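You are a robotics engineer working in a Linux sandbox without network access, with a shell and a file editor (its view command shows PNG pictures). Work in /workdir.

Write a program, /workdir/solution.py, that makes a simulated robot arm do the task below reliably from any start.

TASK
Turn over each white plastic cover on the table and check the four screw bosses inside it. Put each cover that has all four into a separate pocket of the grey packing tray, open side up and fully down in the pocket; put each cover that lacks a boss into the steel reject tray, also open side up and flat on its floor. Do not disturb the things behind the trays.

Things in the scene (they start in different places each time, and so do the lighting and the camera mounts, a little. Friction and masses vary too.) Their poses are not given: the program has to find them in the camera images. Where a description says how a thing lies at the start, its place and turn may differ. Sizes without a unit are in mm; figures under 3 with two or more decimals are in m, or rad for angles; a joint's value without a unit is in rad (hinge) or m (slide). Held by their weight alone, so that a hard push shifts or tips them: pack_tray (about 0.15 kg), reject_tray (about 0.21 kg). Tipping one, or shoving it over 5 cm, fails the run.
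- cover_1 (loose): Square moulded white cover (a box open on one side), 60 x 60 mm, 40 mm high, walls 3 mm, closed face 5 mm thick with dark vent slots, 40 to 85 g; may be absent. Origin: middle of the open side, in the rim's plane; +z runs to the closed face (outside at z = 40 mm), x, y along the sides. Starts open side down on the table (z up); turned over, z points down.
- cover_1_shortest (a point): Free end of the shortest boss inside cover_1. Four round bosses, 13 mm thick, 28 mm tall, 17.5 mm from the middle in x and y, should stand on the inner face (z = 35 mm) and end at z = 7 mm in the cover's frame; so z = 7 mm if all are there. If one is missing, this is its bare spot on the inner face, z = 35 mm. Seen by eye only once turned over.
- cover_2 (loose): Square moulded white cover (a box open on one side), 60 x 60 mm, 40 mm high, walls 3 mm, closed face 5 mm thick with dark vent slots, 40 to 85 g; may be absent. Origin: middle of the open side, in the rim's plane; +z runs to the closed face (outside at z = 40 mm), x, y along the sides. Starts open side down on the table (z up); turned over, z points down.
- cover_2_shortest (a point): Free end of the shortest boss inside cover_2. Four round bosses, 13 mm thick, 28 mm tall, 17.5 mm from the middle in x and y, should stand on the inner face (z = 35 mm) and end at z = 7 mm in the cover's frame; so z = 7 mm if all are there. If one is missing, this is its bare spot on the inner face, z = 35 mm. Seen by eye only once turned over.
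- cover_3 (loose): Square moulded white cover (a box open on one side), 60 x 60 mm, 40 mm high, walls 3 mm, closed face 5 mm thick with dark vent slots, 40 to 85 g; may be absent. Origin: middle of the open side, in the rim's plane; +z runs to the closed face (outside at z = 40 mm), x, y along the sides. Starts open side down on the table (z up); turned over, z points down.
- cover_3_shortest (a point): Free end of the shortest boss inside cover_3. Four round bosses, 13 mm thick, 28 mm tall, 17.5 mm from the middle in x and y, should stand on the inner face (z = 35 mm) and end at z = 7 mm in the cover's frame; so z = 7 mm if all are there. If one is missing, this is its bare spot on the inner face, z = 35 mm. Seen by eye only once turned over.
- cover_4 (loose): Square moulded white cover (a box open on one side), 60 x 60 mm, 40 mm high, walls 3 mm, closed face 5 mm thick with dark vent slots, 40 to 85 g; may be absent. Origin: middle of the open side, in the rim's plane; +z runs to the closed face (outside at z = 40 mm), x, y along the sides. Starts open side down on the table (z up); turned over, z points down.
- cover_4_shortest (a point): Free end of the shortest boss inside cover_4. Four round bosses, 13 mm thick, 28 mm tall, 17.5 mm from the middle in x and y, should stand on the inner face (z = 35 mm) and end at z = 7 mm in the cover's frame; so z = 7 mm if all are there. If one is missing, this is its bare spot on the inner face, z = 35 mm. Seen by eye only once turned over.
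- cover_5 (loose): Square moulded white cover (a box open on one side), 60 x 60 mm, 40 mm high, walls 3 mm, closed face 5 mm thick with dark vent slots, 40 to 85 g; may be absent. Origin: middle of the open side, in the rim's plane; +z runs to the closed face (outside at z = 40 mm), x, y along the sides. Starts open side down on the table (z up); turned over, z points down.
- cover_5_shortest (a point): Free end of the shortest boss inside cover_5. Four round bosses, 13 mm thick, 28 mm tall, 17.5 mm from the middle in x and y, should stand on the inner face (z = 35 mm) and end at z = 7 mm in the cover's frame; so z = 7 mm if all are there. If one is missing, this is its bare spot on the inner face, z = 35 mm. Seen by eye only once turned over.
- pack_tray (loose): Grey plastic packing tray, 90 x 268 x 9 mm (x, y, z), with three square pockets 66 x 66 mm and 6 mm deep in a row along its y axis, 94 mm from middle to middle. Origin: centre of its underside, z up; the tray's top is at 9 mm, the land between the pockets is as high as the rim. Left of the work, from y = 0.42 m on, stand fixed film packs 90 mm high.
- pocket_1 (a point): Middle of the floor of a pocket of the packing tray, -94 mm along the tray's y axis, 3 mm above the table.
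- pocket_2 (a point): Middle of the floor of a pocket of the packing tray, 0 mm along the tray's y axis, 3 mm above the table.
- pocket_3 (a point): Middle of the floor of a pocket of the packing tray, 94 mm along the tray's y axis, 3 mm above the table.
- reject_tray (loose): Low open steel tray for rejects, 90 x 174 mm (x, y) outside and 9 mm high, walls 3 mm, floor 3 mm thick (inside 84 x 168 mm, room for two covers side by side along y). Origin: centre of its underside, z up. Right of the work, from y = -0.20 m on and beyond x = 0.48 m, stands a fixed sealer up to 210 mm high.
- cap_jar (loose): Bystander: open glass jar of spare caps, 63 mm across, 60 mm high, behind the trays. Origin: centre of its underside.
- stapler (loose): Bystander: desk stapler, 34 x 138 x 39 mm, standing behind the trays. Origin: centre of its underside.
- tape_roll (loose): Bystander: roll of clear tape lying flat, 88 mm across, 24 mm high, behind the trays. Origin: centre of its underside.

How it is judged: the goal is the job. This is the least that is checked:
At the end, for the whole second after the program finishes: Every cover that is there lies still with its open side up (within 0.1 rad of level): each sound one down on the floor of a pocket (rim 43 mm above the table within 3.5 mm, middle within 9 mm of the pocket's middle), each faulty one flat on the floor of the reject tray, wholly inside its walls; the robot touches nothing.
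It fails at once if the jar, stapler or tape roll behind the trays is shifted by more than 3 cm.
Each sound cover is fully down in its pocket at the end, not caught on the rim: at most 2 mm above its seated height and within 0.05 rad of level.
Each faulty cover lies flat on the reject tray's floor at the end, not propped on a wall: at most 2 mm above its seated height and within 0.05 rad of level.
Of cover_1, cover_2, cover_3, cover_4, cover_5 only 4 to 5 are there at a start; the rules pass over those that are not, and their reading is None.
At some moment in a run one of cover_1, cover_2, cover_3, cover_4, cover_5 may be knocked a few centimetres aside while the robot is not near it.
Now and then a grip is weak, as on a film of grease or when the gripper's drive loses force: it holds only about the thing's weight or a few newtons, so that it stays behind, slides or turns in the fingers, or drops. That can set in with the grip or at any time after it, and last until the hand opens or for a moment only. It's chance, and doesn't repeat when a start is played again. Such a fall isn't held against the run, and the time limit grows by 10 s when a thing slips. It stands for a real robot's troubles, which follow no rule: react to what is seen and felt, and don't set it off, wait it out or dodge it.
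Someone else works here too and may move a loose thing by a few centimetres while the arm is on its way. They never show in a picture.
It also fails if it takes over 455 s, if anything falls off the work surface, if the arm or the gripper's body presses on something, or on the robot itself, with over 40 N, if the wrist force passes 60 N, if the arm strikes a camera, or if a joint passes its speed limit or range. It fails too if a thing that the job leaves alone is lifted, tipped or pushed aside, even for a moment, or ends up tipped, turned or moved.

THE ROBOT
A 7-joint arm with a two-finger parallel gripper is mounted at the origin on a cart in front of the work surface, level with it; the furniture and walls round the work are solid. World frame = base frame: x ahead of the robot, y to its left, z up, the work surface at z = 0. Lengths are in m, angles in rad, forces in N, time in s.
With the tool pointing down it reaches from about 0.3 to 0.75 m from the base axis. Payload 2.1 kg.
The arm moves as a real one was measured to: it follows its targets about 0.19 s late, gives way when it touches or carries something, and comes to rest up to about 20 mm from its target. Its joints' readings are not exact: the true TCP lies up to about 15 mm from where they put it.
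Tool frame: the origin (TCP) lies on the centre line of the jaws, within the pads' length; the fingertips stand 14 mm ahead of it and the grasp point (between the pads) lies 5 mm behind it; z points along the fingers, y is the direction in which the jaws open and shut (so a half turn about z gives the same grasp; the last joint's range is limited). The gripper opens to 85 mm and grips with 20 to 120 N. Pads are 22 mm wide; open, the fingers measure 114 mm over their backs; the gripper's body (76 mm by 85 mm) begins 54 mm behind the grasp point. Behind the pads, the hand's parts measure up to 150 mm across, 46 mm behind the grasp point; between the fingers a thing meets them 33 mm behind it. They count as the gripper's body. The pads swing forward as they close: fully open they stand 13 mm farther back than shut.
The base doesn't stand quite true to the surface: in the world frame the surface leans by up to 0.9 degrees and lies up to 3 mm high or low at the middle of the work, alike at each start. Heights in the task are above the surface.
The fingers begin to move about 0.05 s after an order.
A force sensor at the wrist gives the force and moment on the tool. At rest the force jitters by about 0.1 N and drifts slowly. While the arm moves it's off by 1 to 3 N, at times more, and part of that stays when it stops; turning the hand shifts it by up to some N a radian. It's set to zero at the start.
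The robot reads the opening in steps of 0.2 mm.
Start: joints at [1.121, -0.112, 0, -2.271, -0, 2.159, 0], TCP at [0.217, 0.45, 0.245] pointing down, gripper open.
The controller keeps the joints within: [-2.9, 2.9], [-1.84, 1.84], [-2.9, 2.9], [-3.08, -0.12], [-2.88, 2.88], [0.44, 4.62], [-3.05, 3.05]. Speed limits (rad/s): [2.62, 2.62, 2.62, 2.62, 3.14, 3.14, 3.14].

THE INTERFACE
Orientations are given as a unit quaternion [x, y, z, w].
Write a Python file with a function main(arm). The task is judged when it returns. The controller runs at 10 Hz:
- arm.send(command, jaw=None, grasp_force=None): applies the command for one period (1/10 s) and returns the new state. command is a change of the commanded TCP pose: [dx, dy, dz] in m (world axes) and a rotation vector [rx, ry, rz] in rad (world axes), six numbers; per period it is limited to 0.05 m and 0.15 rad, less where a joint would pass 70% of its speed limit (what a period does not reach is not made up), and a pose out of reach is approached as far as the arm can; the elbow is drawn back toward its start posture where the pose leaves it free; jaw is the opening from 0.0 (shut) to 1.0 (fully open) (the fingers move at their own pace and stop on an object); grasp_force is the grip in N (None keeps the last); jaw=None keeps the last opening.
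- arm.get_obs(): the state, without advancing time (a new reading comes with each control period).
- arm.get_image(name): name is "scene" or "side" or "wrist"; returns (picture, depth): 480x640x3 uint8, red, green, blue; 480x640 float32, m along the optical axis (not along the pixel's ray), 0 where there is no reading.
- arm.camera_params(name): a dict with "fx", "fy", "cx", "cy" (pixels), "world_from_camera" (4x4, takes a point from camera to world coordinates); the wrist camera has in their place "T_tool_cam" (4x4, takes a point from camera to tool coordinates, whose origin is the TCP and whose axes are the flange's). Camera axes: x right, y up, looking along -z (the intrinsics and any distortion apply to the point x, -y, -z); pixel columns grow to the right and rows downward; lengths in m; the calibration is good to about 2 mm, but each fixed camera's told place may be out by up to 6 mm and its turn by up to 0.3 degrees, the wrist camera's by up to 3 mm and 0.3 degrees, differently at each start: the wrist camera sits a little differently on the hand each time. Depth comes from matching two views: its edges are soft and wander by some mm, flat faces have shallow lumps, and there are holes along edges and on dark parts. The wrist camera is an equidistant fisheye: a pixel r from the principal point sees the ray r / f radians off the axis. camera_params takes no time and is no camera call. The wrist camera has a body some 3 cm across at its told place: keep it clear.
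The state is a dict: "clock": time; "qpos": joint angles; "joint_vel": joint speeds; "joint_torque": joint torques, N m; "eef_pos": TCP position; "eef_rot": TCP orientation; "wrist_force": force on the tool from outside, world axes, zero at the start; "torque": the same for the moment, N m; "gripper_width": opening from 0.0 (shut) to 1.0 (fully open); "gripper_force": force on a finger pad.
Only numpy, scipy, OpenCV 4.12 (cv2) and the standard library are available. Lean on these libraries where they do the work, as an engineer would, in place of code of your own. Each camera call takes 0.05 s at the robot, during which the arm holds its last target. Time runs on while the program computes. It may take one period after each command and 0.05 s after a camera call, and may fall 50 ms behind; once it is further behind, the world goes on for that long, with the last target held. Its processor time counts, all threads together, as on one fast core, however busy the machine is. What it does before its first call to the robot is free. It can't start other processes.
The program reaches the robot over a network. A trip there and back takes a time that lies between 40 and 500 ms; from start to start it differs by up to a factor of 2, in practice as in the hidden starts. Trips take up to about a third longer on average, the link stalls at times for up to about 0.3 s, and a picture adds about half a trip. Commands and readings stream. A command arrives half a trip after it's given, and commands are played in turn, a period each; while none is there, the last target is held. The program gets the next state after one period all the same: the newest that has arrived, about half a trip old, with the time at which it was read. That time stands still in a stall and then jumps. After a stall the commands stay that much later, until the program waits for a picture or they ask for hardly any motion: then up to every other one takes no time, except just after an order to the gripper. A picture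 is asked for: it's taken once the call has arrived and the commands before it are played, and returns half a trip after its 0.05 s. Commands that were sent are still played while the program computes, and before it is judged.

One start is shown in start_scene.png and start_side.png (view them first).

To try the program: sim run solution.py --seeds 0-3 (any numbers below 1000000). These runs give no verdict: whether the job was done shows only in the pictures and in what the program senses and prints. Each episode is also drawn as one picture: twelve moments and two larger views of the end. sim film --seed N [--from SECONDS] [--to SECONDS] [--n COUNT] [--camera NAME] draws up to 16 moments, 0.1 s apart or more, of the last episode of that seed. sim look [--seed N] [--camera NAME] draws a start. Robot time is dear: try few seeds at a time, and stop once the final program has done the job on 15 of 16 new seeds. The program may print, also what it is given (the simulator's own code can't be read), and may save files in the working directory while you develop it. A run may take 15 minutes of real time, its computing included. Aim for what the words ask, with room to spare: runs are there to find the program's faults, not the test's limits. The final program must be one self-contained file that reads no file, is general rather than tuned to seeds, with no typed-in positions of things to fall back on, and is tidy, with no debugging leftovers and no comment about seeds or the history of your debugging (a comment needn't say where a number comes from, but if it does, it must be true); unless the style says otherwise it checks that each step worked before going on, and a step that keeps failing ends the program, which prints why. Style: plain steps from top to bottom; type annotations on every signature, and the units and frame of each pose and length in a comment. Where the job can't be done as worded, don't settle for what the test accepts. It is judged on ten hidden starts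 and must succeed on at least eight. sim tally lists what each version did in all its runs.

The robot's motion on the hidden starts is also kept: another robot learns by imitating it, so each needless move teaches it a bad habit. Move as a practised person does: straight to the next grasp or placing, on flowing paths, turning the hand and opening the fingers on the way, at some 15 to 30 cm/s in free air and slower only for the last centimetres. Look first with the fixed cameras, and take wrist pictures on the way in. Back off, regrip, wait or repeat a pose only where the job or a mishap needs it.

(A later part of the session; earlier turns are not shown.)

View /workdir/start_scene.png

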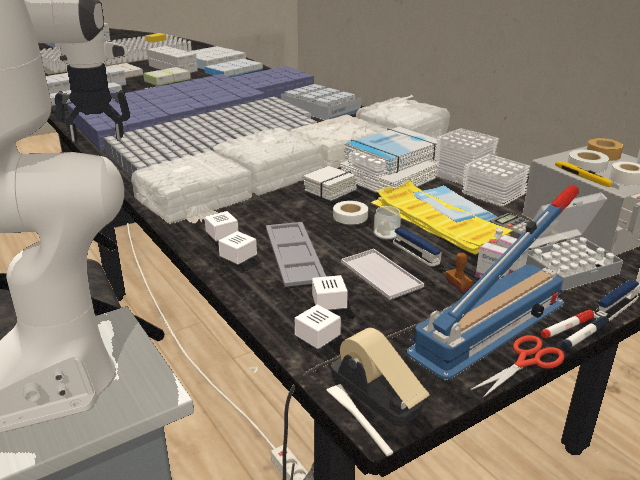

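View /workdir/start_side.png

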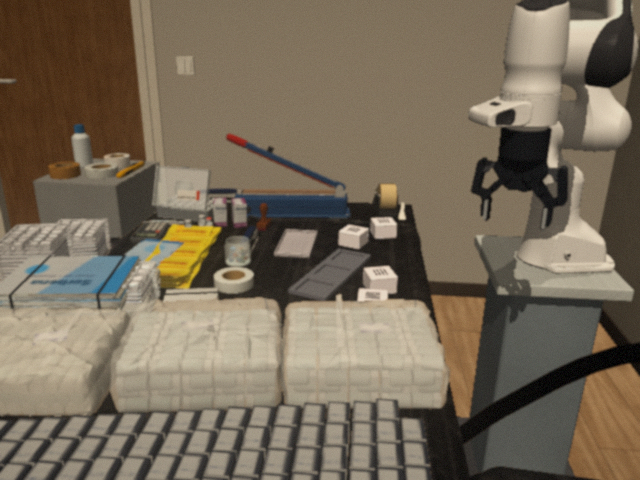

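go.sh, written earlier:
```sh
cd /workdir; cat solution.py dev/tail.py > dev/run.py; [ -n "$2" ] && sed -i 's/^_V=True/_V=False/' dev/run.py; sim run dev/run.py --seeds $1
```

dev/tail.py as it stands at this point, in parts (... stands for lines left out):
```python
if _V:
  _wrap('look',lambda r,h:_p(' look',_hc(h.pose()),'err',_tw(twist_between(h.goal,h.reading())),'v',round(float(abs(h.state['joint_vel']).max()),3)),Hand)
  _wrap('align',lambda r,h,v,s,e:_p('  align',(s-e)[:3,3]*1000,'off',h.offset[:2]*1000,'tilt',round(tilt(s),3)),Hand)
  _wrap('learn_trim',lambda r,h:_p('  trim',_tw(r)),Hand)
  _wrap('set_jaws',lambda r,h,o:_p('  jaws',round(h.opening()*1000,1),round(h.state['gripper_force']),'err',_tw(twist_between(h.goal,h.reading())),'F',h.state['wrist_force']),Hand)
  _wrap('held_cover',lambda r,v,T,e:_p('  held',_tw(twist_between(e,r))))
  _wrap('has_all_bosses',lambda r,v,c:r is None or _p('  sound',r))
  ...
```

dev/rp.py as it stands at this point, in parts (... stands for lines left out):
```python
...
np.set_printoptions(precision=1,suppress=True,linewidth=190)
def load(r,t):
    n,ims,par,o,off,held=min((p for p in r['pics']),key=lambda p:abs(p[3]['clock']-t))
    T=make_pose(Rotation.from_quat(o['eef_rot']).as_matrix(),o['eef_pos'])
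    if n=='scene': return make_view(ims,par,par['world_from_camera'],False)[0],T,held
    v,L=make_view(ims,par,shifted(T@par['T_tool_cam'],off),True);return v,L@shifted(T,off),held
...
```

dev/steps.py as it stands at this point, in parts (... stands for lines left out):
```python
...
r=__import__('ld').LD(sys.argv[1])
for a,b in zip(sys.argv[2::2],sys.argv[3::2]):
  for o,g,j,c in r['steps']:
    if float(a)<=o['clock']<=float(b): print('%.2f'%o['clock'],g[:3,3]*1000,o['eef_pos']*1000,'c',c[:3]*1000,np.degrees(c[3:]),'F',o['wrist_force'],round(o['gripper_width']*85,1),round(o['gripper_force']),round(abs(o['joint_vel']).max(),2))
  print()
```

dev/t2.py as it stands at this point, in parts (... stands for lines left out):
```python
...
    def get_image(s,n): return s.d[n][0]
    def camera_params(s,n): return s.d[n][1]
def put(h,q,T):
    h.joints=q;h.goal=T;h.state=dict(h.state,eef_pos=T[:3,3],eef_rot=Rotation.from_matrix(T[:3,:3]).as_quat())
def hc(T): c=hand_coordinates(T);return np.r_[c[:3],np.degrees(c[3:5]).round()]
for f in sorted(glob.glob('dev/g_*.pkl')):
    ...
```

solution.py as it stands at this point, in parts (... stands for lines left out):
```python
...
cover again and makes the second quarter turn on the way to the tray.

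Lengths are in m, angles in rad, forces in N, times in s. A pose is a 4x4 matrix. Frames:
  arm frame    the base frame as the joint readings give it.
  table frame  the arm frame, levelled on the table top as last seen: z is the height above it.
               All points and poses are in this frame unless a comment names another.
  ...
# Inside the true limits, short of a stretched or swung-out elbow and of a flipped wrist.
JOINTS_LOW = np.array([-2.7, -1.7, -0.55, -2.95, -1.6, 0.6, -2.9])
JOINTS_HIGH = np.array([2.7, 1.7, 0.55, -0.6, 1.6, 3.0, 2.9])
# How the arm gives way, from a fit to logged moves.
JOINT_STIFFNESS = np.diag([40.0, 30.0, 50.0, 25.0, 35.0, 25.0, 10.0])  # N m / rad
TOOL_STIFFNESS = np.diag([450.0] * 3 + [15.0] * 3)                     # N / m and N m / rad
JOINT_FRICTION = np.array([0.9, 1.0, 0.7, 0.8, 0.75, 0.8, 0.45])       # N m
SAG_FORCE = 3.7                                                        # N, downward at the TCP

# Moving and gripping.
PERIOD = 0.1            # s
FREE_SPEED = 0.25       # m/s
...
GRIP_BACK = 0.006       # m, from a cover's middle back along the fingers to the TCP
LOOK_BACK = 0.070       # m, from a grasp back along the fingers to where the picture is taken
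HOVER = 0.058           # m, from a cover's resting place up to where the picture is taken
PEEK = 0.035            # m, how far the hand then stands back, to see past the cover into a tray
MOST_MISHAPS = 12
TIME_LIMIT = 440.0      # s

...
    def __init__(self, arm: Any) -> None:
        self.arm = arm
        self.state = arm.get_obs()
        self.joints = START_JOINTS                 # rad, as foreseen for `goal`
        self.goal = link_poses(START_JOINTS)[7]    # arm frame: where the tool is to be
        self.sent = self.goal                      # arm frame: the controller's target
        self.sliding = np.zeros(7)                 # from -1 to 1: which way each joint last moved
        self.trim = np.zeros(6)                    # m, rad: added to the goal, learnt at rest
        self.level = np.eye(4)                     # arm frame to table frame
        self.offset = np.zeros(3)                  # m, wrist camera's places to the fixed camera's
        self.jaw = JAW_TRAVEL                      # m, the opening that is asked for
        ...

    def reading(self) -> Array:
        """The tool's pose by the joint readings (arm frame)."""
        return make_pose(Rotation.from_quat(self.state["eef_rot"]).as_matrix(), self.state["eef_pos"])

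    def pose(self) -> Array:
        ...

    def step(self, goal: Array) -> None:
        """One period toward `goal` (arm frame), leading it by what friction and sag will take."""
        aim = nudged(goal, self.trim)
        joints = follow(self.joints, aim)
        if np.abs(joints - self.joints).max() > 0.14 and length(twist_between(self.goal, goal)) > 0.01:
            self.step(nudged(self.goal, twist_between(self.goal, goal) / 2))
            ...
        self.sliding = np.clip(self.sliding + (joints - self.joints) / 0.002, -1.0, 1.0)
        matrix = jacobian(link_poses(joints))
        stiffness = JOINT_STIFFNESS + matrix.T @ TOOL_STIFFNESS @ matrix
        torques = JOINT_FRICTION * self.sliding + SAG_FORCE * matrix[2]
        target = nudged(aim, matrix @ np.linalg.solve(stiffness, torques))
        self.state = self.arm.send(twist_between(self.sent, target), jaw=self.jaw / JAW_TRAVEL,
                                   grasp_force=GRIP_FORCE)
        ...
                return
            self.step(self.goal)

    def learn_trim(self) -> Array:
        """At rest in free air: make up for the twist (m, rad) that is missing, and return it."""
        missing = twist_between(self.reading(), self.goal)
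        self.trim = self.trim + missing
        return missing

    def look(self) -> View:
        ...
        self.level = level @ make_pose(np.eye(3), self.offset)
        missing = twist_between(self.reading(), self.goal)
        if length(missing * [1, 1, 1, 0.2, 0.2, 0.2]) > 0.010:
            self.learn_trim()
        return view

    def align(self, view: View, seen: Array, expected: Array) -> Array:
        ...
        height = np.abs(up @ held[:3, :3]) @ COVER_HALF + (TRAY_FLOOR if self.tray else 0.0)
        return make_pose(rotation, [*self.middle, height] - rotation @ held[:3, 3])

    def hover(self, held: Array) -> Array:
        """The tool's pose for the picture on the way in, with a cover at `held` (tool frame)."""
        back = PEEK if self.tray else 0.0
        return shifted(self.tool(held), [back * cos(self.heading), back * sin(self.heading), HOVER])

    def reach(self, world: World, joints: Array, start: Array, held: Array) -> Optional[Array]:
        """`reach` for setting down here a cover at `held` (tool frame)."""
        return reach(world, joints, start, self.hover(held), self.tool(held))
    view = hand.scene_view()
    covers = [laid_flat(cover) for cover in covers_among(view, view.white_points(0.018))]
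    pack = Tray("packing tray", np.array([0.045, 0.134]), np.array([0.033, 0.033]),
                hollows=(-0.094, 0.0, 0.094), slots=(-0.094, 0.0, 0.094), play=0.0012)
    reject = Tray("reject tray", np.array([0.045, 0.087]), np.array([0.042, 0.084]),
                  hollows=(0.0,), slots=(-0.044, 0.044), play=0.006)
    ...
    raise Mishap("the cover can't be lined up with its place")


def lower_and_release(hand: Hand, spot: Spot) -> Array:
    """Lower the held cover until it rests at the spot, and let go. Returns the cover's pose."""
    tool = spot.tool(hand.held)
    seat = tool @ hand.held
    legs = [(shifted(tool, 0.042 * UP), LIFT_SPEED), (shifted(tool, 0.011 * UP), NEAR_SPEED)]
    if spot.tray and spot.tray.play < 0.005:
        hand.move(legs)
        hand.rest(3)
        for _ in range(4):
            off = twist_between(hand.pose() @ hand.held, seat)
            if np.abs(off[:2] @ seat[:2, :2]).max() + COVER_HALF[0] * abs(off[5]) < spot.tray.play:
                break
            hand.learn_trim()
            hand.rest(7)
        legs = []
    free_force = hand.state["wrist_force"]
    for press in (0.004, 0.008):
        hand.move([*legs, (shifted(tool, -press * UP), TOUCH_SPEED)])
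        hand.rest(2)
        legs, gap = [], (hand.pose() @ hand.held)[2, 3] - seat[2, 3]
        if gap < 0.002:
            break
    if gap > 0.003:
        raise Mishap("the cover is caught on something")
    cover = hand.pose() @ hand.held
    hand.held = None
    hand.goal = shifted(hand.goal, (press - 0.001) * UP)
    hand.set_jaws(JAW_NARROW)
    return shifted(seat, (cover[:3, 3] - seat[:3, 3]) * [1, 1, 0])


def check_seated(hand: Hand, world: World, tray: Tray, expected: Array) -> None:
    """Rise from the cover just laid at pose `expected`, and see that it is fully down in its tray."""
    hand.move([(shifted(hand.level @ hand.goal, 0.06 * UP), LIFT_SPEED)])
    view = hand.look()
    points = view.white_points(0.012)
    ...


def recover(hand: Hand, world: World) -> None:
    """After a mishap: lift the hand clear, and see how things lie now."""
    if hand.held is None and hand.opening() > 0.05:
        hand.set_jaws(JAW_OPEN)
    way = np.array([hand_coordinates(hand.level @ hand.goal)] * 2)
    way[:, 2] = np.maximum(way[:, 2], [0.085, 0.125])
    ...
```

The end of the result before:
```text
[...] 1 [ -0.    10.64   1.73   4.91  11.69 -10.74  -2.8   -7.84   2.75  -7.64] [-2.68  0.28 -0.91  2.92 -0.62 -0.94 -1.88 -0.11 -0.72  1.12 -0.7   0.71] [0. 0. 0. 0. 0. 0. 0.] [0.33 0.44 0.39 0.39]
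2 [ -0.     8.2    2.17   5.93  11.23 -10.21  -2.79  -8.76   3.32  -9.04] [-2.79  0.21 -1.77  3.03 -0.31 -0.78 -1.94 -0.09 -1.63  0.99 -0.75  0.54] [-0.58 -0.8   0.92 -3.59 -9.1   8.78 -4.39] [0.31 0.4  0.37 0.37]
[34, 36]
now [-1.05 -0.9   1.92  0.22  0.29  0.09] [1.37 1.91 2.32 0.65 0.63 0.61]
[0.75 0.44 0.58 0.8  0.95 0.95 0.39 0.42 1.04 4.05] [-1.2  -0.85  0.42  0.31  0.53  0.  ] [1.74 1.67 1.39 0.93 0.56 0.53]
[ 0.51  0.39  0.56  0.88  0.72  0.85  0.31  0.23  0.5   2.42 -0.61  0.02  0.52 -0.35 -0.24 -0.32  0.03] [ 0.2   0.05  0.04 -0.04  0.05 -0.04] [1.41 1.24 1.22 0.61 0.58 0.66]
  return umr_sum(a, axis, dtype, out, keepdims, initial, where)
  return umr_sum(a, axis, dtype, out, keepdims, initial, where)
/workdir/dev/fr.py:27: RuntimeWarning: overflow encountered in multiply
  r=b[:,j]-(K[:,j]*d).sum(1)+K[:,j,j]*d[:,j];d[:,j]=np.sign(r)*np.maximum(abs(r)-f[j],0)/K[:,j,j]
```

```bash
cd /workdir; python3 - <<'E'
exec(open('dev/ed.py').read())
between("# How the arm gives way","# Moving and gripping",'''# True joints less their readings (rad), from a fit to wrist pictures of the table.
JOINT_OFFSETS = np.array([0.0, 0.0106, 0.0017, 0.0049, 0.0117, -0.0107, -0.0028])
# How the arm gives way, from fits to logged moves.
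JOINT_STIFFNESS = np.diag([40.0, 30.0, 50.0, 25.0, 35.0, 25.0, 10.0])    # N m / rad
TOOL_STIFFNESS = np.diag([240.0] * 3 + [5.5] * 3)                        # N / m and N m / rad
JOINT_FRICTION = np.array([0.6, 0.5, 0.6, 0.85, 0.7, 0.8, 0.33])         # N m
JOINT_BIAS = np.array([-0.6, 0.0, 0.55, -0.36, -0.25, -0.3, 0.03])       # N m
SAG_FORCE = 2.6                                                          # N, down at the TCP

''')
rep("  arm frame    the base frame as the joint readings give it.","  arm frame    the robot's base frame.")
rep("PEEK = 0.035            # m, how far the hand then stands back, to see past the cover into a tray","PEEK = (0.035, 0.028)   # m, how far it then stands back and aside, to see past it into a tray")
rep('''        self.joints = START_JOINTS                 # rad, as foreseen for `goal`
        self.goal = link_poses(START_JOINTS)[7]    # arm frame: where the tool is to be
        self.sent = self.goal                      # arm frame: the controller's target
''','''        self.joints = START_JOINTS + JOINT_OFFSETS  # rad, as foreseen for `goal`
        self.goal = link_poses(self.joints)[7]     # arm frame: where the tool is to be
        self.sent = link_poses(START_JOINTS)[7]    # arm frame: the controller's target
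''')
rep('''        self.trim = np.zeros(6)                    # m, rad: added to the goal, learnt at rest
''','''        self.trim = np.zeros(6)                    # m, rad: makes up for motion that was lost
        self.plumb: Optional[Array] = None         # table frame: a pose to keep right above
        self.steering = np.zeros(6)                # m, rad: what keeps the tool above `plumb`
''')
rep('''        return make_pose(Rotation.from_quat(self.state["eef_rot"]).as_matrix(), self.state["eef_pos"])''','''        return link_poses(self.state["qpos"] + JOINT_OFFSETS)[7]''')
rep("        aim = nudged(goal, self.trim)\n",'''        if self.plumb is None:
            self.steering = 0.8 * self.steering
        elif self.pose()[2, 3] < self.plumb[2, 3] + 0.030:
            off_line = twist_between(self.pose(), self.plumb) * [1, 1, 0, 0, 0, 1]
            self.steering = self.steering + 0.09 * np.clip(off_line, -STEER_MOST, STEER_MOST)
        aim = nudged(goal, self.trim + self.steering)
''')
rep("MOST_MISHAPS = 12","STEER_MOST = np.array([0.003] * 3 + [0.03] * 3)  # m, rad: the most error that is steered on\nMOST_MISHAPS = 12")
rep('''        torques = JOINT_FRICTION * self.sliding + SAG_FORCE * matrix[2]
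        target = nudged(aim, matrix @ np.linalg.solve(stiffness, torques))''','''        torques = JOINT_FRICTION * self.sliding + JOINT_BIAS + SAG_FORCE * matrix[2]
        target = nudged(aim, matrix @ (np.linalg.solve(stiffness, torques) - JOINT_OFFSETS))''')
between("    def learn_trim(","    def look(","")
rep('''> 0.010:
            self.learn_trim()''','''> 0.012:
            self.trim = self.trim + missing''')
between("    def hover(self","    def reach(self",'''    def hover(self, held: Array) -> Array:
        """The tool's pose for the picture on the way in, with a cover at `held` (tool frame)."""
        peek = PEEK if self.tray else (0.0, 0.0)
        return shifted(self.tool(held), turn(UP, self.heading) @ [*peek, HOVER])

''')
between("def lower_and_release(","def check_seated(",'''def lower_and_release(hand: Hand, spot: Spot) -> Array:
    """Lower the held cover until it rests at the spot, and let go. Returns the cover's pose."""
    tool = spot.tool(hand.held)
    seat = tool @ hand.held
    hand.plumb = tool
    legs = [(shifted(tool, 0.044 * UP), LIFT_SPEED), (shifted(tool, 0.014 * UP), NEAR_SPEED)]
    if spot.tray and spot.tray.play < 0.005:
        # Go on into a pocket only once the readings show the cover right above it.
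        hand.move([legs[0], (shifted(tool, 0.028 * UP), NEAR_SPEED),
                   (shifted(tool, 0.011 * UP), TOUCH_SPEED)])
        legs = []
        for _ in range(25):
            off = twist_between(hand.pose() @ hand.held, seat)
            sideways = np.abs(off[:2] @ seat[:2, :2]).max() + COVER_HALF[0] * abs(off[5])
            if sideways < spot.tray.play and off[2] > -0.020:
                break
            hand.step(hand.goal)
    for press in (0.003, 0.008):
        hand.move([*legs, (shifted(tool, -press * UP), TOUCH_SPEED)])
        hand.rest(2)
        legs, cover = [], hand.pose() @ hand.held
        gap = cover[2, 3] - seat[2, 3]
        if gap < 0.002:
            break
    hand.plumb = None
    if gap > 0.003:
        raise Mishap("the cover is caught on something")
    hand.held = None
    hand.goal = shifted(hand.goal, (press - 0.001) * UP)
    hand.set_jaws(JAW_NARROW)
    return shifted(seat, (cover[:3, 3] - seat[:3, 3]) * [1, 1, 0])


''')
rep("play=0.0012","play=0.0016")
rep('''lift the hand clear, and see how things lie now."""
''','''lift the hand clear, and see how things lie now."""
    hand.plumb = None
''')
save()
t=open('dev/tail.py').read()
t=t.replace("  _wrap('learn_trim',lambda r,h:_p('  trim',_tw(r)),Hand)\n","")
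t=t.replace("'F',h.state['wrist_force']),Hand)","'st',_tw(h.steering)[[0,1,5]]),Hand)")
open('dev/tail.py','w').write(t)
r=open('dev/rp.py').read().replace("make_pose(Rotation.from_quat(o['eef_rot']).as_matrix(),o['eef_pos'])","link_poses(o['qpos']+JOINT_OFFSETS)[7]");open('dev/rp.py','w').write(r)
r=open('dev/steps.py').read().replace("o['eef_pos']*1000","link_poses(o['qpos']+JOINT_OFFSETS)[7,:3,3]*1000");open('dev/steps.py','w').write(r)
for f in ('dev/t2.py','dev/t4.py'):
    r=open(f).read().replace("eef_pos=T[:3,3],","qpos=h.joints-JOINT_OFFSETS,eef_pos=T[:3,3],");open(f,'w').write(r)
E
bash dev/go.sh 1-2
```

```text
seed 1: ran (141.37 s, 3.54 s of it while the program computed)
  peaks (forces smoothed over 0.04 s; joint_speed as a share of its limit): {'wrist_N': 6.72, 'joint_speed': 0.46}; upsets: ['cover_3 knocked at 50.5 s']
  printed:
    [0.3] first [array([434., -91.]), array([499., 183.]), array([448.,  72.]), array([404., 317.]), array([525., 284.])] [658.5 252.6] [592. -29.]
    [4.6]  look [360. 328.  77. -15. -36.  -0.] err [-1.1  0.3 -0.5 -0.5 -0.2  0.1] v 0.002
    [4.6]   align [-2.5 -4.2 -0.1] off [2.5 4.2] tilt 0.006
    [7.0]   jaws 58.9 56 err [ 1.7 -0.6  1.4  0.  -0.2 -0.2] st [0. 0. 0.]
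    [10.8]  look [392. 286.  91. -47.  55.   0.] err [-0.7  0.7 -2.3 -0.  -0.1  0.6] v 0.009
    [10.8]   held [ 0.9 -0.   0.8 -0.2  0.2  0.3]
    [13.0]   jaws 68.1 0 err [-0.   0.7  0.9  0.2 -0.2  0.1] st [ 0.4 -0.1 -0.1]
    [17.1]  look [349. 336.  69. -48. -55.   0.] err [ 1.8 -0.9 -1.4  0.1 -0.3 -0.2] v 0.104
    [17.1]   align [-2.7  1.5 -0.2] off [5.1 2.7] tilt 0.011
    [17.1]   sound True
    [19.5]   jaws 58.9 59 err [ 0.4 -1.3  1.5  0.1 -0.3  0.1] st [ 0. -0. -0.]
    [23.1]  look [674. 311.  86. -80.  34.   0.] err [-2.  -0.3 -1.3 -0.3 -0.1  0.2] v 0.028
    [23.1]   held [ 1.5  0.9  1.9  0.4  0.6 -0.1]
    [23.1]   align [-3.7  4.9  0. ] off [ 8.9 -2.2] tilt 0.0
    [27.5]   jaws 68.3 0 err [ 0.6 -0.3  0.  -0.2 -0.2  0.1] st [ 0.7  0.3 -0.1]
    [29.3]  look [644. 341.  90. -79.  36.  -0.] err [ 2.3  0.6  1.   0.2 -0.1  0.1] v 0.001
    [29.3]   slot packing tray 0.094 tilt 0.009 [0.2 0.7 0.1]
    [29.7] survey [('down', array([434., -90.,  20.])), ('down', array([450.,  73.,  20.])), ('down', array([495., 182.,  20.])), ('down', array([526., 283.,  20.]))] {0.094} set()
    [32.7]  look [527. 317.  86. -96. -27.   0.] err [-2.2  0.7  1.3 -0.4  0.   0. ] v 0.001
    [32.7]   align [ 3.  -1.5 -0.1] off [ 5.9 -0.7] tilt 0.003
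    [35.1]   jaws 58.9 56 err [-0.8 -0.7  0.8  0.  -0.2 -0.2] st [ 0.  0. -0.]
    [38.8]  look [543. 285.  93. -48.  63.   0.] err [ 0.2 -0.4 -0.   0.2 -0.4  0.2] v 0.001
    [38.8]   held [ 0.5 -0.3  0.4 -0.2 -0.   0. ]
    [41.5]   jaws 72.8 0 err [ 0.1 -0.2  0.5 -0.2 -0.4  0.2] st [ 0.3  0.2 -0.1]
    [45.3]  look [502. 329.  80. -49. -45.   0.] err [ 0.1 -0.6 -0.7  0.1 -0.1 -0.6] v 0.01
    [45.3]   align [ 0.4  0.6 -0.2] off [ 5.5 -1.3] tilt 0.002
    [45.3]   sound False
    [47.8]   jaws 59.1 55 err [-0.5 -0.2  1.6  0.1 -0.  -0.3] st [ 0.  0. -0.]
    [51.6]  look [619. -26.  85. -90.  45.  -0.] err [-0.9  0.4 -2.  -0.2 -0.1  0.1] v 0.069
    [51.6]   held [ 0.3  0.9 -0.2  0.   0.1  0.3]
    [51.6]   align [ 4.1 -0.7  0. ] off [ 1.4 -0.6] tilt 0.0
    [54.4]   jaws 73.0 0 err [ 0.2  0.7  0.5 -0.1 -0.1  0.2] st [ 0.4 -0.2 -0.1]
    [56.3]  look [595.   9.  88. -91.  45.   0.] err [ 1.6 -0.3  0.8  0.1 -0.1  0.1] v 0.003
    [56.3]   slot reject tray 0.044 tilt 0.006 [ 0.1 -0.2 -0.1]
    [56.7] survey [('down', array([434., -90.,  20.])), ('down', array([450.,  69.,  20.])), ('down', array([457., 243.,  20.]))] {0.094} {0.044}
    [59.9]  look [432. 107.  79. -72. -35.  -0.] err [-3.8 -3.1 -0.2 -0.5  0.1 -0.4] v 0.036
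    [59.9]   align [-0.7 -7.3 -0.1] off [2.1 6.7] tilt 0.004
    [62.4]   jaws 58.9 56 err [ 1.2 -0.7  1.  -0.  -0.2 -0.1] st [ 0. -0. -0.]
    [65.9]  look [451.  67.  90. -66.  55.  -0.] err [-0.1  2.  -3.  -0.1 -0.   0.4] v 0.054
    [65.9]   held [-0.9 -0.5 -0.4 -0.2  0.1  0.7]
    [68.2]   jaws 73.0 0 err [ 0.3  0.5  0.7  0.1 -0.2  0.1] st [ 0.2 -0.2 -0.1]
    [72.3]  look [425. 126.  69. -67. -55.   1.] err [ 1.5 -1.1 -2.1  0.1 -0.3 -0.3] v 0.122
    [72.3]   align [-2.3  2.1 -0.2] off [4.5 4.6] tilt 0.007
    [72.3]   sound False
    [74.6]   jaws 58.9 59 err [-2.  -1.9  1.3 -0.  -0.2  0.2] st [ 0. -0. -0.]
    [78.6]  look [ 616. -111.   83.  -92.   35.    0.] err [-1.4  1.2 -3.3 -0.2  0.   0.2] v 0.062
    [78.6]   held [ 2.1  0.9  1.7  0.   0.3 -0.1]
    [78.6]   align [3.4 3.9 0. ] off [1.1 0.7] tilt 0.0
    [81.3]   jaws 73.0 0 err [-0.8  0.9  0.9 -0.1 -0.1  0.2] st [ 0.2 -0.1 -0.1]
    [83.2]  look [593. -76.  90. -91.  35.   0.] err [ 1.7 -0.4  1.2  0.  -0.1  0.1] v 0.003
    [83.2]   slot reject tray -0.044 tilt 0.007 [-0.6 -0.8  0. ]
    [83.6] survey [('down', array([434., -90.,  20.])), ('down', array([455., 244.,  20.]))] {0.094} {0.044, -0.044}
    [87.0]  look [ 466.  -62.   80. -138.  -35.    0.] err [ 0.  -1.   0.2  0.   0.1 -0.3] v 0.009
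    [87.0]   align [-1.3 -2.3 -0.1] off [2.4 3. ] tilt 0.003
    [89.5]   jaws 58.9 56 err [-1.7  0.2  0.5 -0.  -0.  -0. ] st [ 0. -0. -0.]
    [93.7]  look [ 432.  -74.   91. -120.   55.   -0.] err [ 0.7  1.3 -1.9 -0.2  0.1  0.7] v 0.037
    [93.7]   held [-0.   0.4  0.3 -0.3  0.1  0.3]
    [96.1]   jaws 72.8 0 err [ 2.7  0.   0.6 -0.1 -0.1  0. ] st [ 0.5 -0.4 -0.1]
    [100.5]  look [ 463.  -17.   67. -121.  -55.    1.] err [-1.7 -2.2 -3.  -0.2 -0.  -0.1] v 0.123
    [100.5]   align [ 1.8  3.  -0.2] off [ 0.6 -0. ] tilt 0.002
    [100.5]   sound True
    [103.1]   jaws 58.9 59 err [-0.4 -1.5 -0.3 -0.3 -0.1  0. ] st [ 0. -0. -0.]
    [106.8]  look [712. 128.  83. -77.  34.   0.] err [ 1.8 -3.3 -2.5 -0.2 -0.5 -0.4] v 0.001
    [106.8]   held [ 0.7  0.9  1.4  0.1 -0.2  0.4]
    [106.8]   align [-2.3 -0.1  0. ] off [2.9 0. ] tilt 0.0
    [110.4]   jaws 73.0 0 err [-1.4 -0.2  0.7 -0.2  0.   0. ] st [-0.4 -0.1  0. ]
    [112.3]  look [674. 158.  88. -79.  35.   0.] err [ 2.  -0.3  0.5  0.3  0.1 -0.1] v 0.001
    [112.3]   slot packing tray -0.094 tilt 0.011 [-1.3  0.3  0. ]
    [112.8] survey [('down', array([455., 241.,  20.]))] {0.094, -0.094} {0.044, -0.044}
    [115.8]  look [440. 281.  81. -71. -35.   0.] err [ 0.1 -1.5  0.8 -0.1 -0.1 -0.6] v 0.023
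    [115.8]   align [ 3.7 -3.4 -0.1] off [-0.8  3.4] tilt 0.005
    [118.2]   jaws 58.9 56 err [-0.8 -1.3  0.5  0.2  0.2  0. ] st [-0. -0.  0.]
    [121.7]  look [466. 225.  90. -65.  55.   0.] err [-0.5  0.6 -2.6 -0.1 -0.1  0.6] v 0.008
    [121.7]   held [ 0.1 -0.6 -0.2 -0.1  0.6  0.2]
    [124.0]   jaws 73.0 0 err [ 0.6  0.9  1.   0.1 -0.2  0.1] st [ 0.4  0.  -0.1]
    [128.0]  look [442. 282.  75. -67. -50.   0.] err [ 1.6 -1.8 -0.8 -0.  -0.3 -0.3] v 0.063
    [128.0]   align [-1.7  1.9 -0.3] off [0.9 1.5] tilt 0.006
    [128.0]   sound True
    [130.3]   jaws 58.9 58 err [ 0.2 -1.5  1.2  0.1 -0.1  0. ] st [ 0.  0. -0.]
    [134.0]  look [682. 215.  86. -79.  39.   0.] err [-1.9 -1.8 -2.1 -0.4 -0.1  0.3] v 0.001
    [134.0]   held [0.6 0.9 1.6 0.2 0.2 0.2]
    [134.0]   align [1.8 5.8 0. ] off [-0.9 -4.3] tilt 0.0
    [137.5]   jaws 67.1 0 err [-0.7 -0.6  0.6 -0.3 -0.1 -0.2] st [ 0.4  0.1 -0.2]
    [139.4]  look [653. 245.  88. -79.  40.   0.] err [ 2.5  0.3  1.   0.2 -0.1  0. ] v 0.002
    [139.4]   slot packing tray 0.0 tilt 0.013 [-0.7  1.1  0. ]
    [139.8] survey [] {0.094, 0.0, -0.094} {0.044, -0.044}
    3 covers packed and 2 rejected, of 5 seen at the start.
    /workdir/dev/r_20817616
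seed 2: ran (121.1 s, 2.75 s of it while the program computed)
  peaks (forces smoothed over 0.04 s; joint_speed as a share of its limit): {'wrist_N': 7.82, 'joint_speed': 0.43}; upsets: ['cover_1 was moved 19 mm at 10.4 s', 'cover_5 knocked at 59.1 s']
  printed:
    [0.3] first [array([429.,  15.]), array([475., -94.]), array([439., 286.]), array([368., 353.])] [571.3 198.5] [626.3 -23. ]
    [4.7]  look [398. 326.  77. 140. -35.  -0.] err [-2.6  2.  -1.3 -0.2  0.2  0.3] v 0.047
    [4.7]   align [ 1.  -1.8 -0. ] off [-1.   1.8] tilt 0.003
    [7.2]   jaws 58.9 56 err [-1.6 -0.1  1.3  0.1  0.1 -0. ] st [0. 0. 0.]
    [11.2]  look [381. 174.  93. 132.  55.   0.] err [ 0.8 -0.9 -2.5 -0.1  0.1 -0.3] v 0.067
    [11.2]   held [-1.9 -0.1 -1.2  0.1  0.1 -0.2]
    [14.0]   jaws 73.0 0 err [ 2.4  1.5  0.4  0.2 -0.2  0. ] st [0.3 0.6 0. ]
    [18.9]  look [426. 123.  65. 132. -55.  -0.] err [-1.8  0.3 -2.1  0.1  0.3 -0.1] v 0.072
    [18.9]   align [ 1.  -1.9 -0. ] off [-2.   3.7] tilt 0.006
    [18.9]   sound False
    [21.5]   jaws 58.9 59 err [-0.9  1.3 -1.2  0.2  0.3 -0.1] st [0. 0. 0.]
    [25.3]  look [606.  63.  87.  84.  35.   1.] err [-1.3  2.1 -1.5  0.2  0.3  0. ] v 0.002
    [25.3]   held [ 0.6 -1.7  3.1 -0.2  0.3  0.3]
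    [25.3]   align [2.9 5.6 0. ] off [-4.9 -1.9] tilt 0.0
    [28.1]   jaws 72.8 0 err [ 0.1 -0.2  0.7  0.7 -0.1 -0.4] st [0.5 0.4 0.1]
    [30.0]  look [633.  27.  88.  83.  35.   1.] err [ 0.   2.6 -1.1  0.4  0.2 -0.1] v 0.001
    [30.0]   slot reject tray 0.044 tilt 0.018 [ 0.1 -0.6  0.2]
    [30.5] survey [('down', array([475., -95.,  20.])), ('down', array([445.,   7.,  20.])), ('down', array([437., 288.,  20.]))] set() {0.044}
    [33.7]  look [442. -36.  78.  91. -35.   0.] err [-3.2  0.7 -0.   0.3  0.5  0.1] v 0.005
    [33.7]   align [-2.3 -7.3 -0. ] off [-2.6  5.4] tilt 0.002
    [36.2]   jaws 58.9 55 err [-3.5  1.4  0.4 -0.2  0.3 -0.1] st [0. 0. 0.]
    [40.1]  look [400. 134.  92.  96.  55.   0.] err [ 0.8 -1.5 -3.1  0.2 -0.  -0.2] v 0.071
    [40.1]   held [-0.7 -0.1 -0.4  0.4  0.2 -0.6]
    [42.5]   jaws 72.2 0 err [ 1.6 -0.   0.9  0.1 -0.1  0. ] st [0.2 0.3 0.1]
    [46.8]  look [406.  69.  66.  96. -55.  -0.] err [-0.4  1.5 -2.6  0.1  0.2  0.3] v 0.119
    [46.8]   align [ 0.1 -1.9 -0.1] off [-2.7  7.3] tilt 0.007
    [46.8]   sound True
    [49.2]   jaws 58.9 58 err [-2.2  1.2  1.   0.2  0.2 -0.1] st [0. 0. 0.]
    [53.6]  look [521. 166.  87.  60.  35.   0.] err [ 0.7  0.4 -1.2  0.4 -0.1 -0. ] v 0.005
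    [53.6]   held [ 1.8 -1.7  2.8 -0.2  0.3 -0.2]
    [53.6]   align [-1.8 -4.4  0. ] off [-0.9 11.7] tilt 0.0
    [57.9]   jaws 73.0 0 err [ 0.1  0.4  0.4  0.2 -0.1  0. ] st [0.  0.6 0.1]
    [59.9]  look [529. 123.  91.  60.  35.  -0.] err [ 0.5  2.8  1.   0.2 -0.   0.1] v 0.001
    [59.9]   slot packing tray -0.094 tilt 0.006 [ 0.4 -0.8  0.6]
    [60.3] survey [('down', array([476., -95.,  20.])), ('down', array([411., 322.,  20.]))] {-0.094} {0.044}
    [63.4]  look [ 446. -115.   81.   35.  -27.    0.] err [-1.   0.1 -2.3  0.3  0.5  0.1] v 0.031
    [63.4]   align [ 6.1  4.8 -0. ] off [-7.   6.9] tilt 0.003
    [66.0]   jaws 58.9 56 err [ 1.3  2.   1.5  0.3 -0.  -0.1] st [0. 0. 0.]
    [70.7]  look [442. -45.  91. 114.  63.   0.] err [ 0.3 -1.4 -2.3  0.1  0.  -0.5] v 0.019
    [70.7]   held [-0.6 -0.  -0.3 -0.   0.5 -0.1]
    [73.4]   jaws 73.0 0 err [ 3.   0.7  0.6  0.2 -0.2  0.1] st [0.4 0.5 0.1]
    [78.6]  look [ 469. -107.   65.  114.  -55.   -0.] err [-2.1  1.8 -1.9  0.2  0.3 -0.1] v 0.046
    [78.6]   align [-2.  -0.6  0.1] off [-4.9  7.5] tilt 0.009
    [78.6]   sound True
    [81.0]   jaws 59.1 56 err [ 0.1  1.2 -2.6  0.2  0.4 -0.1] st [0. 0. 0.]
    [85.0]  look [518. 177.  88. 150.  39.   0.] err [ 0.2 -2.2 -1.4  0.2  0.3 -0.3] v 0.039
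    [85.0]   held [ 0.2 -1.7  2.  -0.1 -0.5 -0.3]
    [85.0]   align [1.5 7.  0. ] off [-6.4  0.5] tilt 0.0
    [89.2]   jaws 72.2 0 err [1.2 0.4 0.8 0.2 0.  0. ] st [0.3 0.6 0. ]
    [91.0]  look [563. 188.  86. 149.  39.  -1.] err [ 0.7  1.1 -1.3  0.1 -0.2 -0. ] v 0.005
    [91.0]   slot packing tray 0.0 tilt 0.01 [ 1.  -0.6  0.1]
    [91.6] survey [('down', array([416., 317.,  20.]))] {-0.094, 0.0} {0.044}
    [94.8]  look [464. 288.  67. 150. -46.   1.] err [ 0.4 -2.4  0.1 -0.2  0.2  0.2] v 0.002
    [94.8]   align [-6.8 -1.4  0.2] off [0.4 1.8] tilt 0.001
    [97.4]   jaws 58.9 56 err [-1.6 -1.9  1.  -0.1  0.4 -0.3] st [0. 0. 0.]
    [101.2]  look [400. 195.  94.  95.  55.  -0.] err [ 1.2 -0.8 -2.9  0.2 -0.  -0.1] v 0.016
    [101.2]   held [ 0.2 -0.3  1.3  0.2  0.2  0.4]
    [103.5]   jaws 73.0 0 err [ 0.4 -0.5  0.8  0.1 -0.1 -0.1] st [0.1 0.3 0.1]
    [107.8]  look [406. 128.  67.  96. -55.  -0.] err [ 0.   1.2 -2.3  0.1  0.2  0.3] v 0.053
    [107.8]   align [ 0.2 -2.6 -0.1] off [0.2 4.4] tilt 0.007
    [107.8]   sound False
    [110.5]   jaws 58.9 58 err [0.8 2.  1.9 0.3 0.1 0.1] st [0. 0. 0.]
    [114.3]  look [597. -25.  83.  85.  34.   0.] err [ 0.1  0.3 -3.5  0.5 -0.  -0.2] v 0.001
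    [114.3]   held [ 1.8 -1.8  2.  -0.3  0.7 -0.5]
    [114.3]   align [6.6 6.6 0. ] off [-6.4 -2.2] tilt 0.0
    [117.2]   jaws 70.6 0 err [-0.4  0.   0.7  0.3 -0.1 -0.2] st [0.5 0.3 0.1]
    [119.0]  look [624. -63.  89.  83.  35.  -0.] err [ 1.7 -0.1  0.7  0.  -0.1 -0.2] v 0.001
    [119.0]   slot reject tray -0.044 tilt 0.011 [-0.4 -0.5  0.1]
    [119.5] survey [] {-0.094, 0.0} {0.044, -0.044}
    2 covers packed and 2 rejected, of 4 seen at the start.
    /workdir/dev/r_20798293
seed 1 drawn, picture: /workdir/pics/film_17_1.png
seed 2 drawn, picture: /workdir/pics/film_17_2.png
2 run
```

View /workdir/pics/film_17_1.png

```bash
cd /workdir; rm dev/r_20266790* dev/r_20194002* dev/old.pkl; bash dev/go.sh 3-8 > dev/out1.txt; grep -vE '^\s+\[[0-9.]+\]  +(look|jaws|align|held|sound)|survey|first' dev/out1.txt
```

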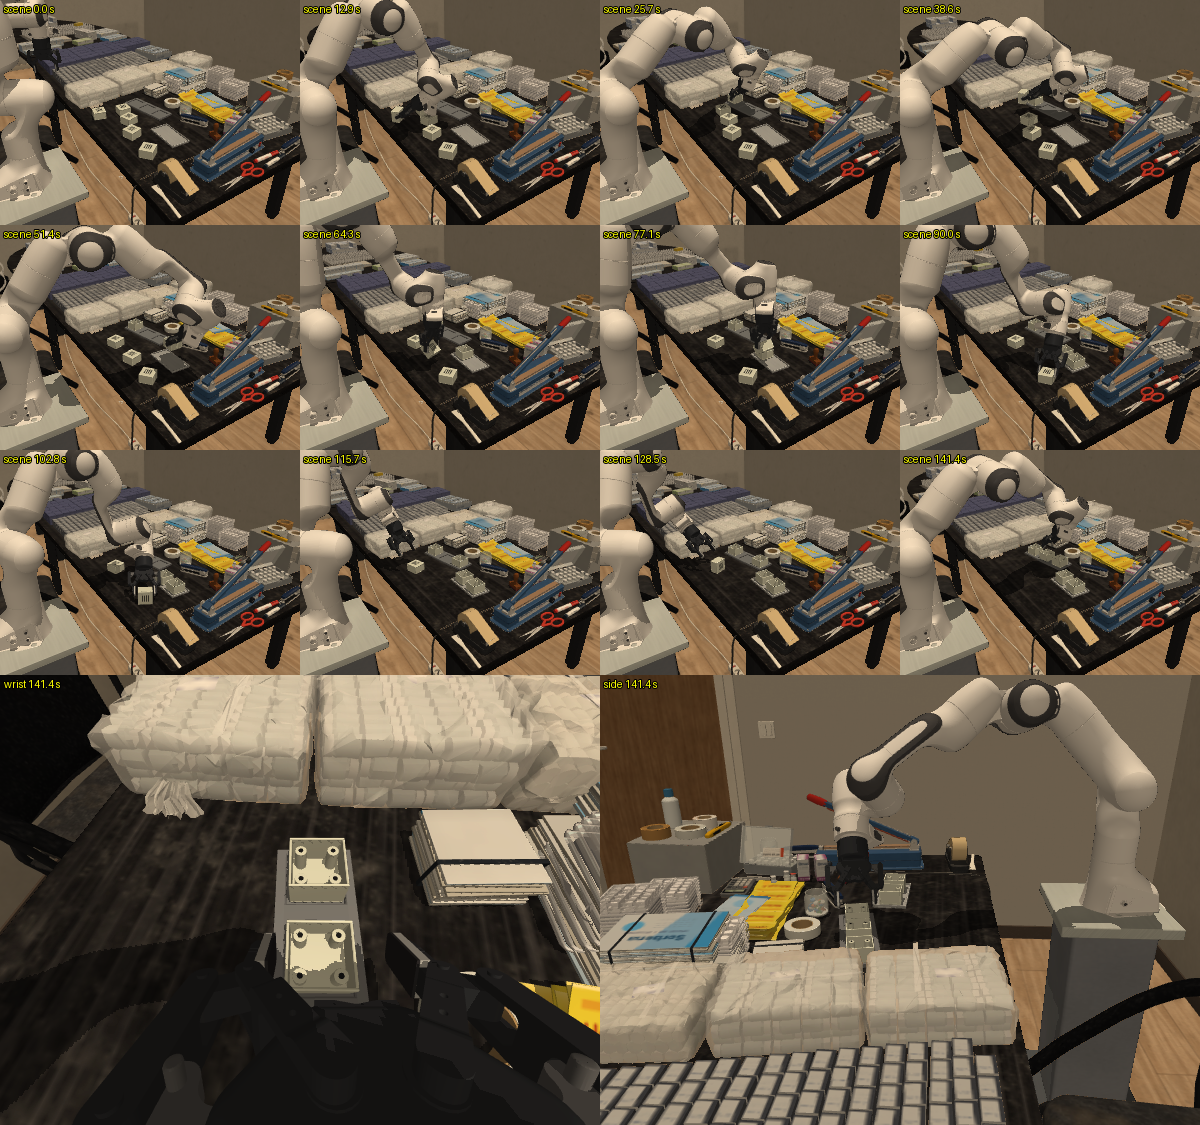

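```text
seed 3: ran (158.97 s, 5.29 s of it while the program computed)
  peaks (forces smoothed over 0.04 s; joint_speed as a share of its limit): {'wrist_N': 6.62, 'joint_speed': 0.44}; upsets: ['cover_1 was moved 25 mm at 23.0 s', 'cover_5 knocked at 36.8 s']
  printed:
    [30.2]   slot reject tray 0.044 tilt 0.014 [-0.8 -0.4  0.1]
    [60.5]   slot packing tray -0.094 tilt 0.003 [1.  1.3 0.6]
    [92.5]   slot packing tray 0.0 tilt 0.007 [ 0.4 -1.4  0.1]
    [123.8]   slot packing tray 0.094 tilt 0.007 [ 0.6 -0.2  0. ]
    127 s: a cover is not where it was.
    132 s: a cover is not where it was.
    137 s: a cover is not where it was.
    142 s: a cover is not where it was.
    146 s: a cover is not where it was.
    151 s: a cover is not where it was.
    3 covers packed and 1 rejected, of 5 seen at the start.
    /workdir/dev/r_21051195
seed 4: ran (146.27 s, 4.16 s of it while the program computed)
  peaks (forces smoothed over 0.04 s; joint_speed as a share of its limit): {'wrist_N': 7.62, 'joint_speed': 0.46}
  printed:
    [28.5]   slot packing tray 0.0 tilt 0.011 [ 0.  -0.9  0.4]
    [56.6]   slot packing tray -0.094 tilt 0.005 [ 0.8 -1.   0.1]
    75 s: the hand bumped into something.
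    [85.2]   slot reject tray 0.044 tilt 0.004 [ 0.1 -0.7  0.2]
    [115.3]   slot packing tray 0.094 tilt 0.006 [-0.9  0.7  0.1]
    134 s: the hand bumped into something.
    [144.2]   slot reject tray -0.044 tilt 0.004 [-0.6  1.5  0. ]
    3 covers packed and 2 rejected, of 5 seen at the start.
    /workdir/dev/r_21041648
seed 5: ran (131.62 s, 3.25 s of it while the program computed)
  peaks (forces smoothed over 0.04 s; joint_speed as a share of its limit): {'wrist_N': 5.72, 'joint_speed': 0.45}; upsets: ['cover_5 knocked at 78.9 s']
  printed:
    23 s: the cover slipped out of the fingers.
    [54.5]   slot packing tray -0.094 tilt 0.005 [-1.5 -0.2  0.1]
    [85.3]   slot packing tray 0.0 tilt 0.009 [-0.2  0.5  0. ]
    [100.8]   slot reject tray 0.044 tilt 0.015 [-1.  -0.6 -0.1]
    [129.4]   slot reject tray -0.044 tilt 0.006 [-1.4  0.8  0.1]
    2 covers packed and 2 rejected, of 4 seen at the start.
    /workdir/dev/r_21031860
seed 6: ran (168.92 s, 4.22 s of it while the program computed)
  peaks (forces smoothed over 0.04 s; joint_speed as a share of its limit): {'wrist_N': 6.76, 'joint_speed': 0.44}; upsets: ['cover_1 knocked at 21.8 s']
  printed:
    [33.4]   slot packing tray 0.0 tilt 0.013 [ 0.2 -0.6  0.2]
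    [63.3]   slot reject tray 0.044 tilt 0.005 [ 0.2 -0.8  0.3]
    [94.0]   slot reject tray -0.044 tilt 0.005 [0.8 0.6 0.1]
    116 s: the cover slipped out of the fingers.
    [134.8]   slot packing tray -0.094 tilt 0.006 [ 0.5  1.6 -0.1]
    [166.7]   slot packing tray 0.094 tilt 0.003 [ 0.7 -1.5  0.1]
    3 covers packed and 2 rejected, of 5 seen at the start.
    /workdir/dev/r_21074417
seed 7: ran (147.52 s, 3.08 s of it while the program computed)
  peaks (forces smoothed over 0.04 s; joint_speed as a share of its limit): {'wrist_N': 7.21, 'joint_speed': 0.44}; upsets: ['cover_2 knocked at 33.3 s']
  printed:
    [31.9]   slot packing tray 0.0 tilt 0.034 [-0.2 -0.5 -0.2]
    [64.3]   slot packing tray -0.094 tilt 0.007 [ 0.9 -1.2  0. ]
    87 s: the cover slipped out of the fingers.
    [118.6]   slot reject tray 0.044 tilt 0.01 [ 0.3  0.4 -0.1]
    [145.1]   slot reject tray -0.044 tilt 0.006 [0.4 0.4 0.1]
    2 covers packed and 2 rejected, of 4 seen at the start.
    /workdir/dev/r_21231083
seed 8: ran (141.82 s, 3.62 s of it while the program computed)
  peaks (forces smoothed over 0.04 s; joint_speed as a share of its limit): {'wrist_N': 6.57, 'joint_speed': 0.43}; upsets: ['cover_1 was moved 16 mm at 3.0 s', 'cover_5 knocked at 33.2 s']
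  printed:
    [31.0]   slot reject tray -0.044 tilt 0.007 [-0.2 -0.4  0.1]
    [65.6]   slot packing tray -0.094 tilt 0.014 [ 0.2 -0.9 -0.1]
    [99.5]   slot packing tray 0.0 tilt 0.008 [-0.  -2.  -0.1]
    [133.1]   slot packing tray 0.094 tilt 0.007 [ 0.1 -0.9 -0.3]
    [140.2]   slot reject tray 0.044 tilt 0.017 [5.7 8.2 0.6]
    [140.2]   slot reject tray 0.044 tilt 0.017 [5.7 8.2 0.6]
    3 covers packed and 1 rejected, of 5 seen at the start.
    /workdir/dev/r_21243493
seed 3 drawn, picture: /workdir/pics/film_23_3.png
seed 4 drawn, picture: /workdir/pics/film_23_4.png
seed 5 drawn, picture: /workdir/pics/film_23_5.png
seed 6 drawn, picture: /workdir/pics/film_23_6.png
seed 7 drawn, picture: /workdir/pics/film_23_7.png
seed 8 drawn, picture: /workdir/pics/film_23_8.png
6 run
```

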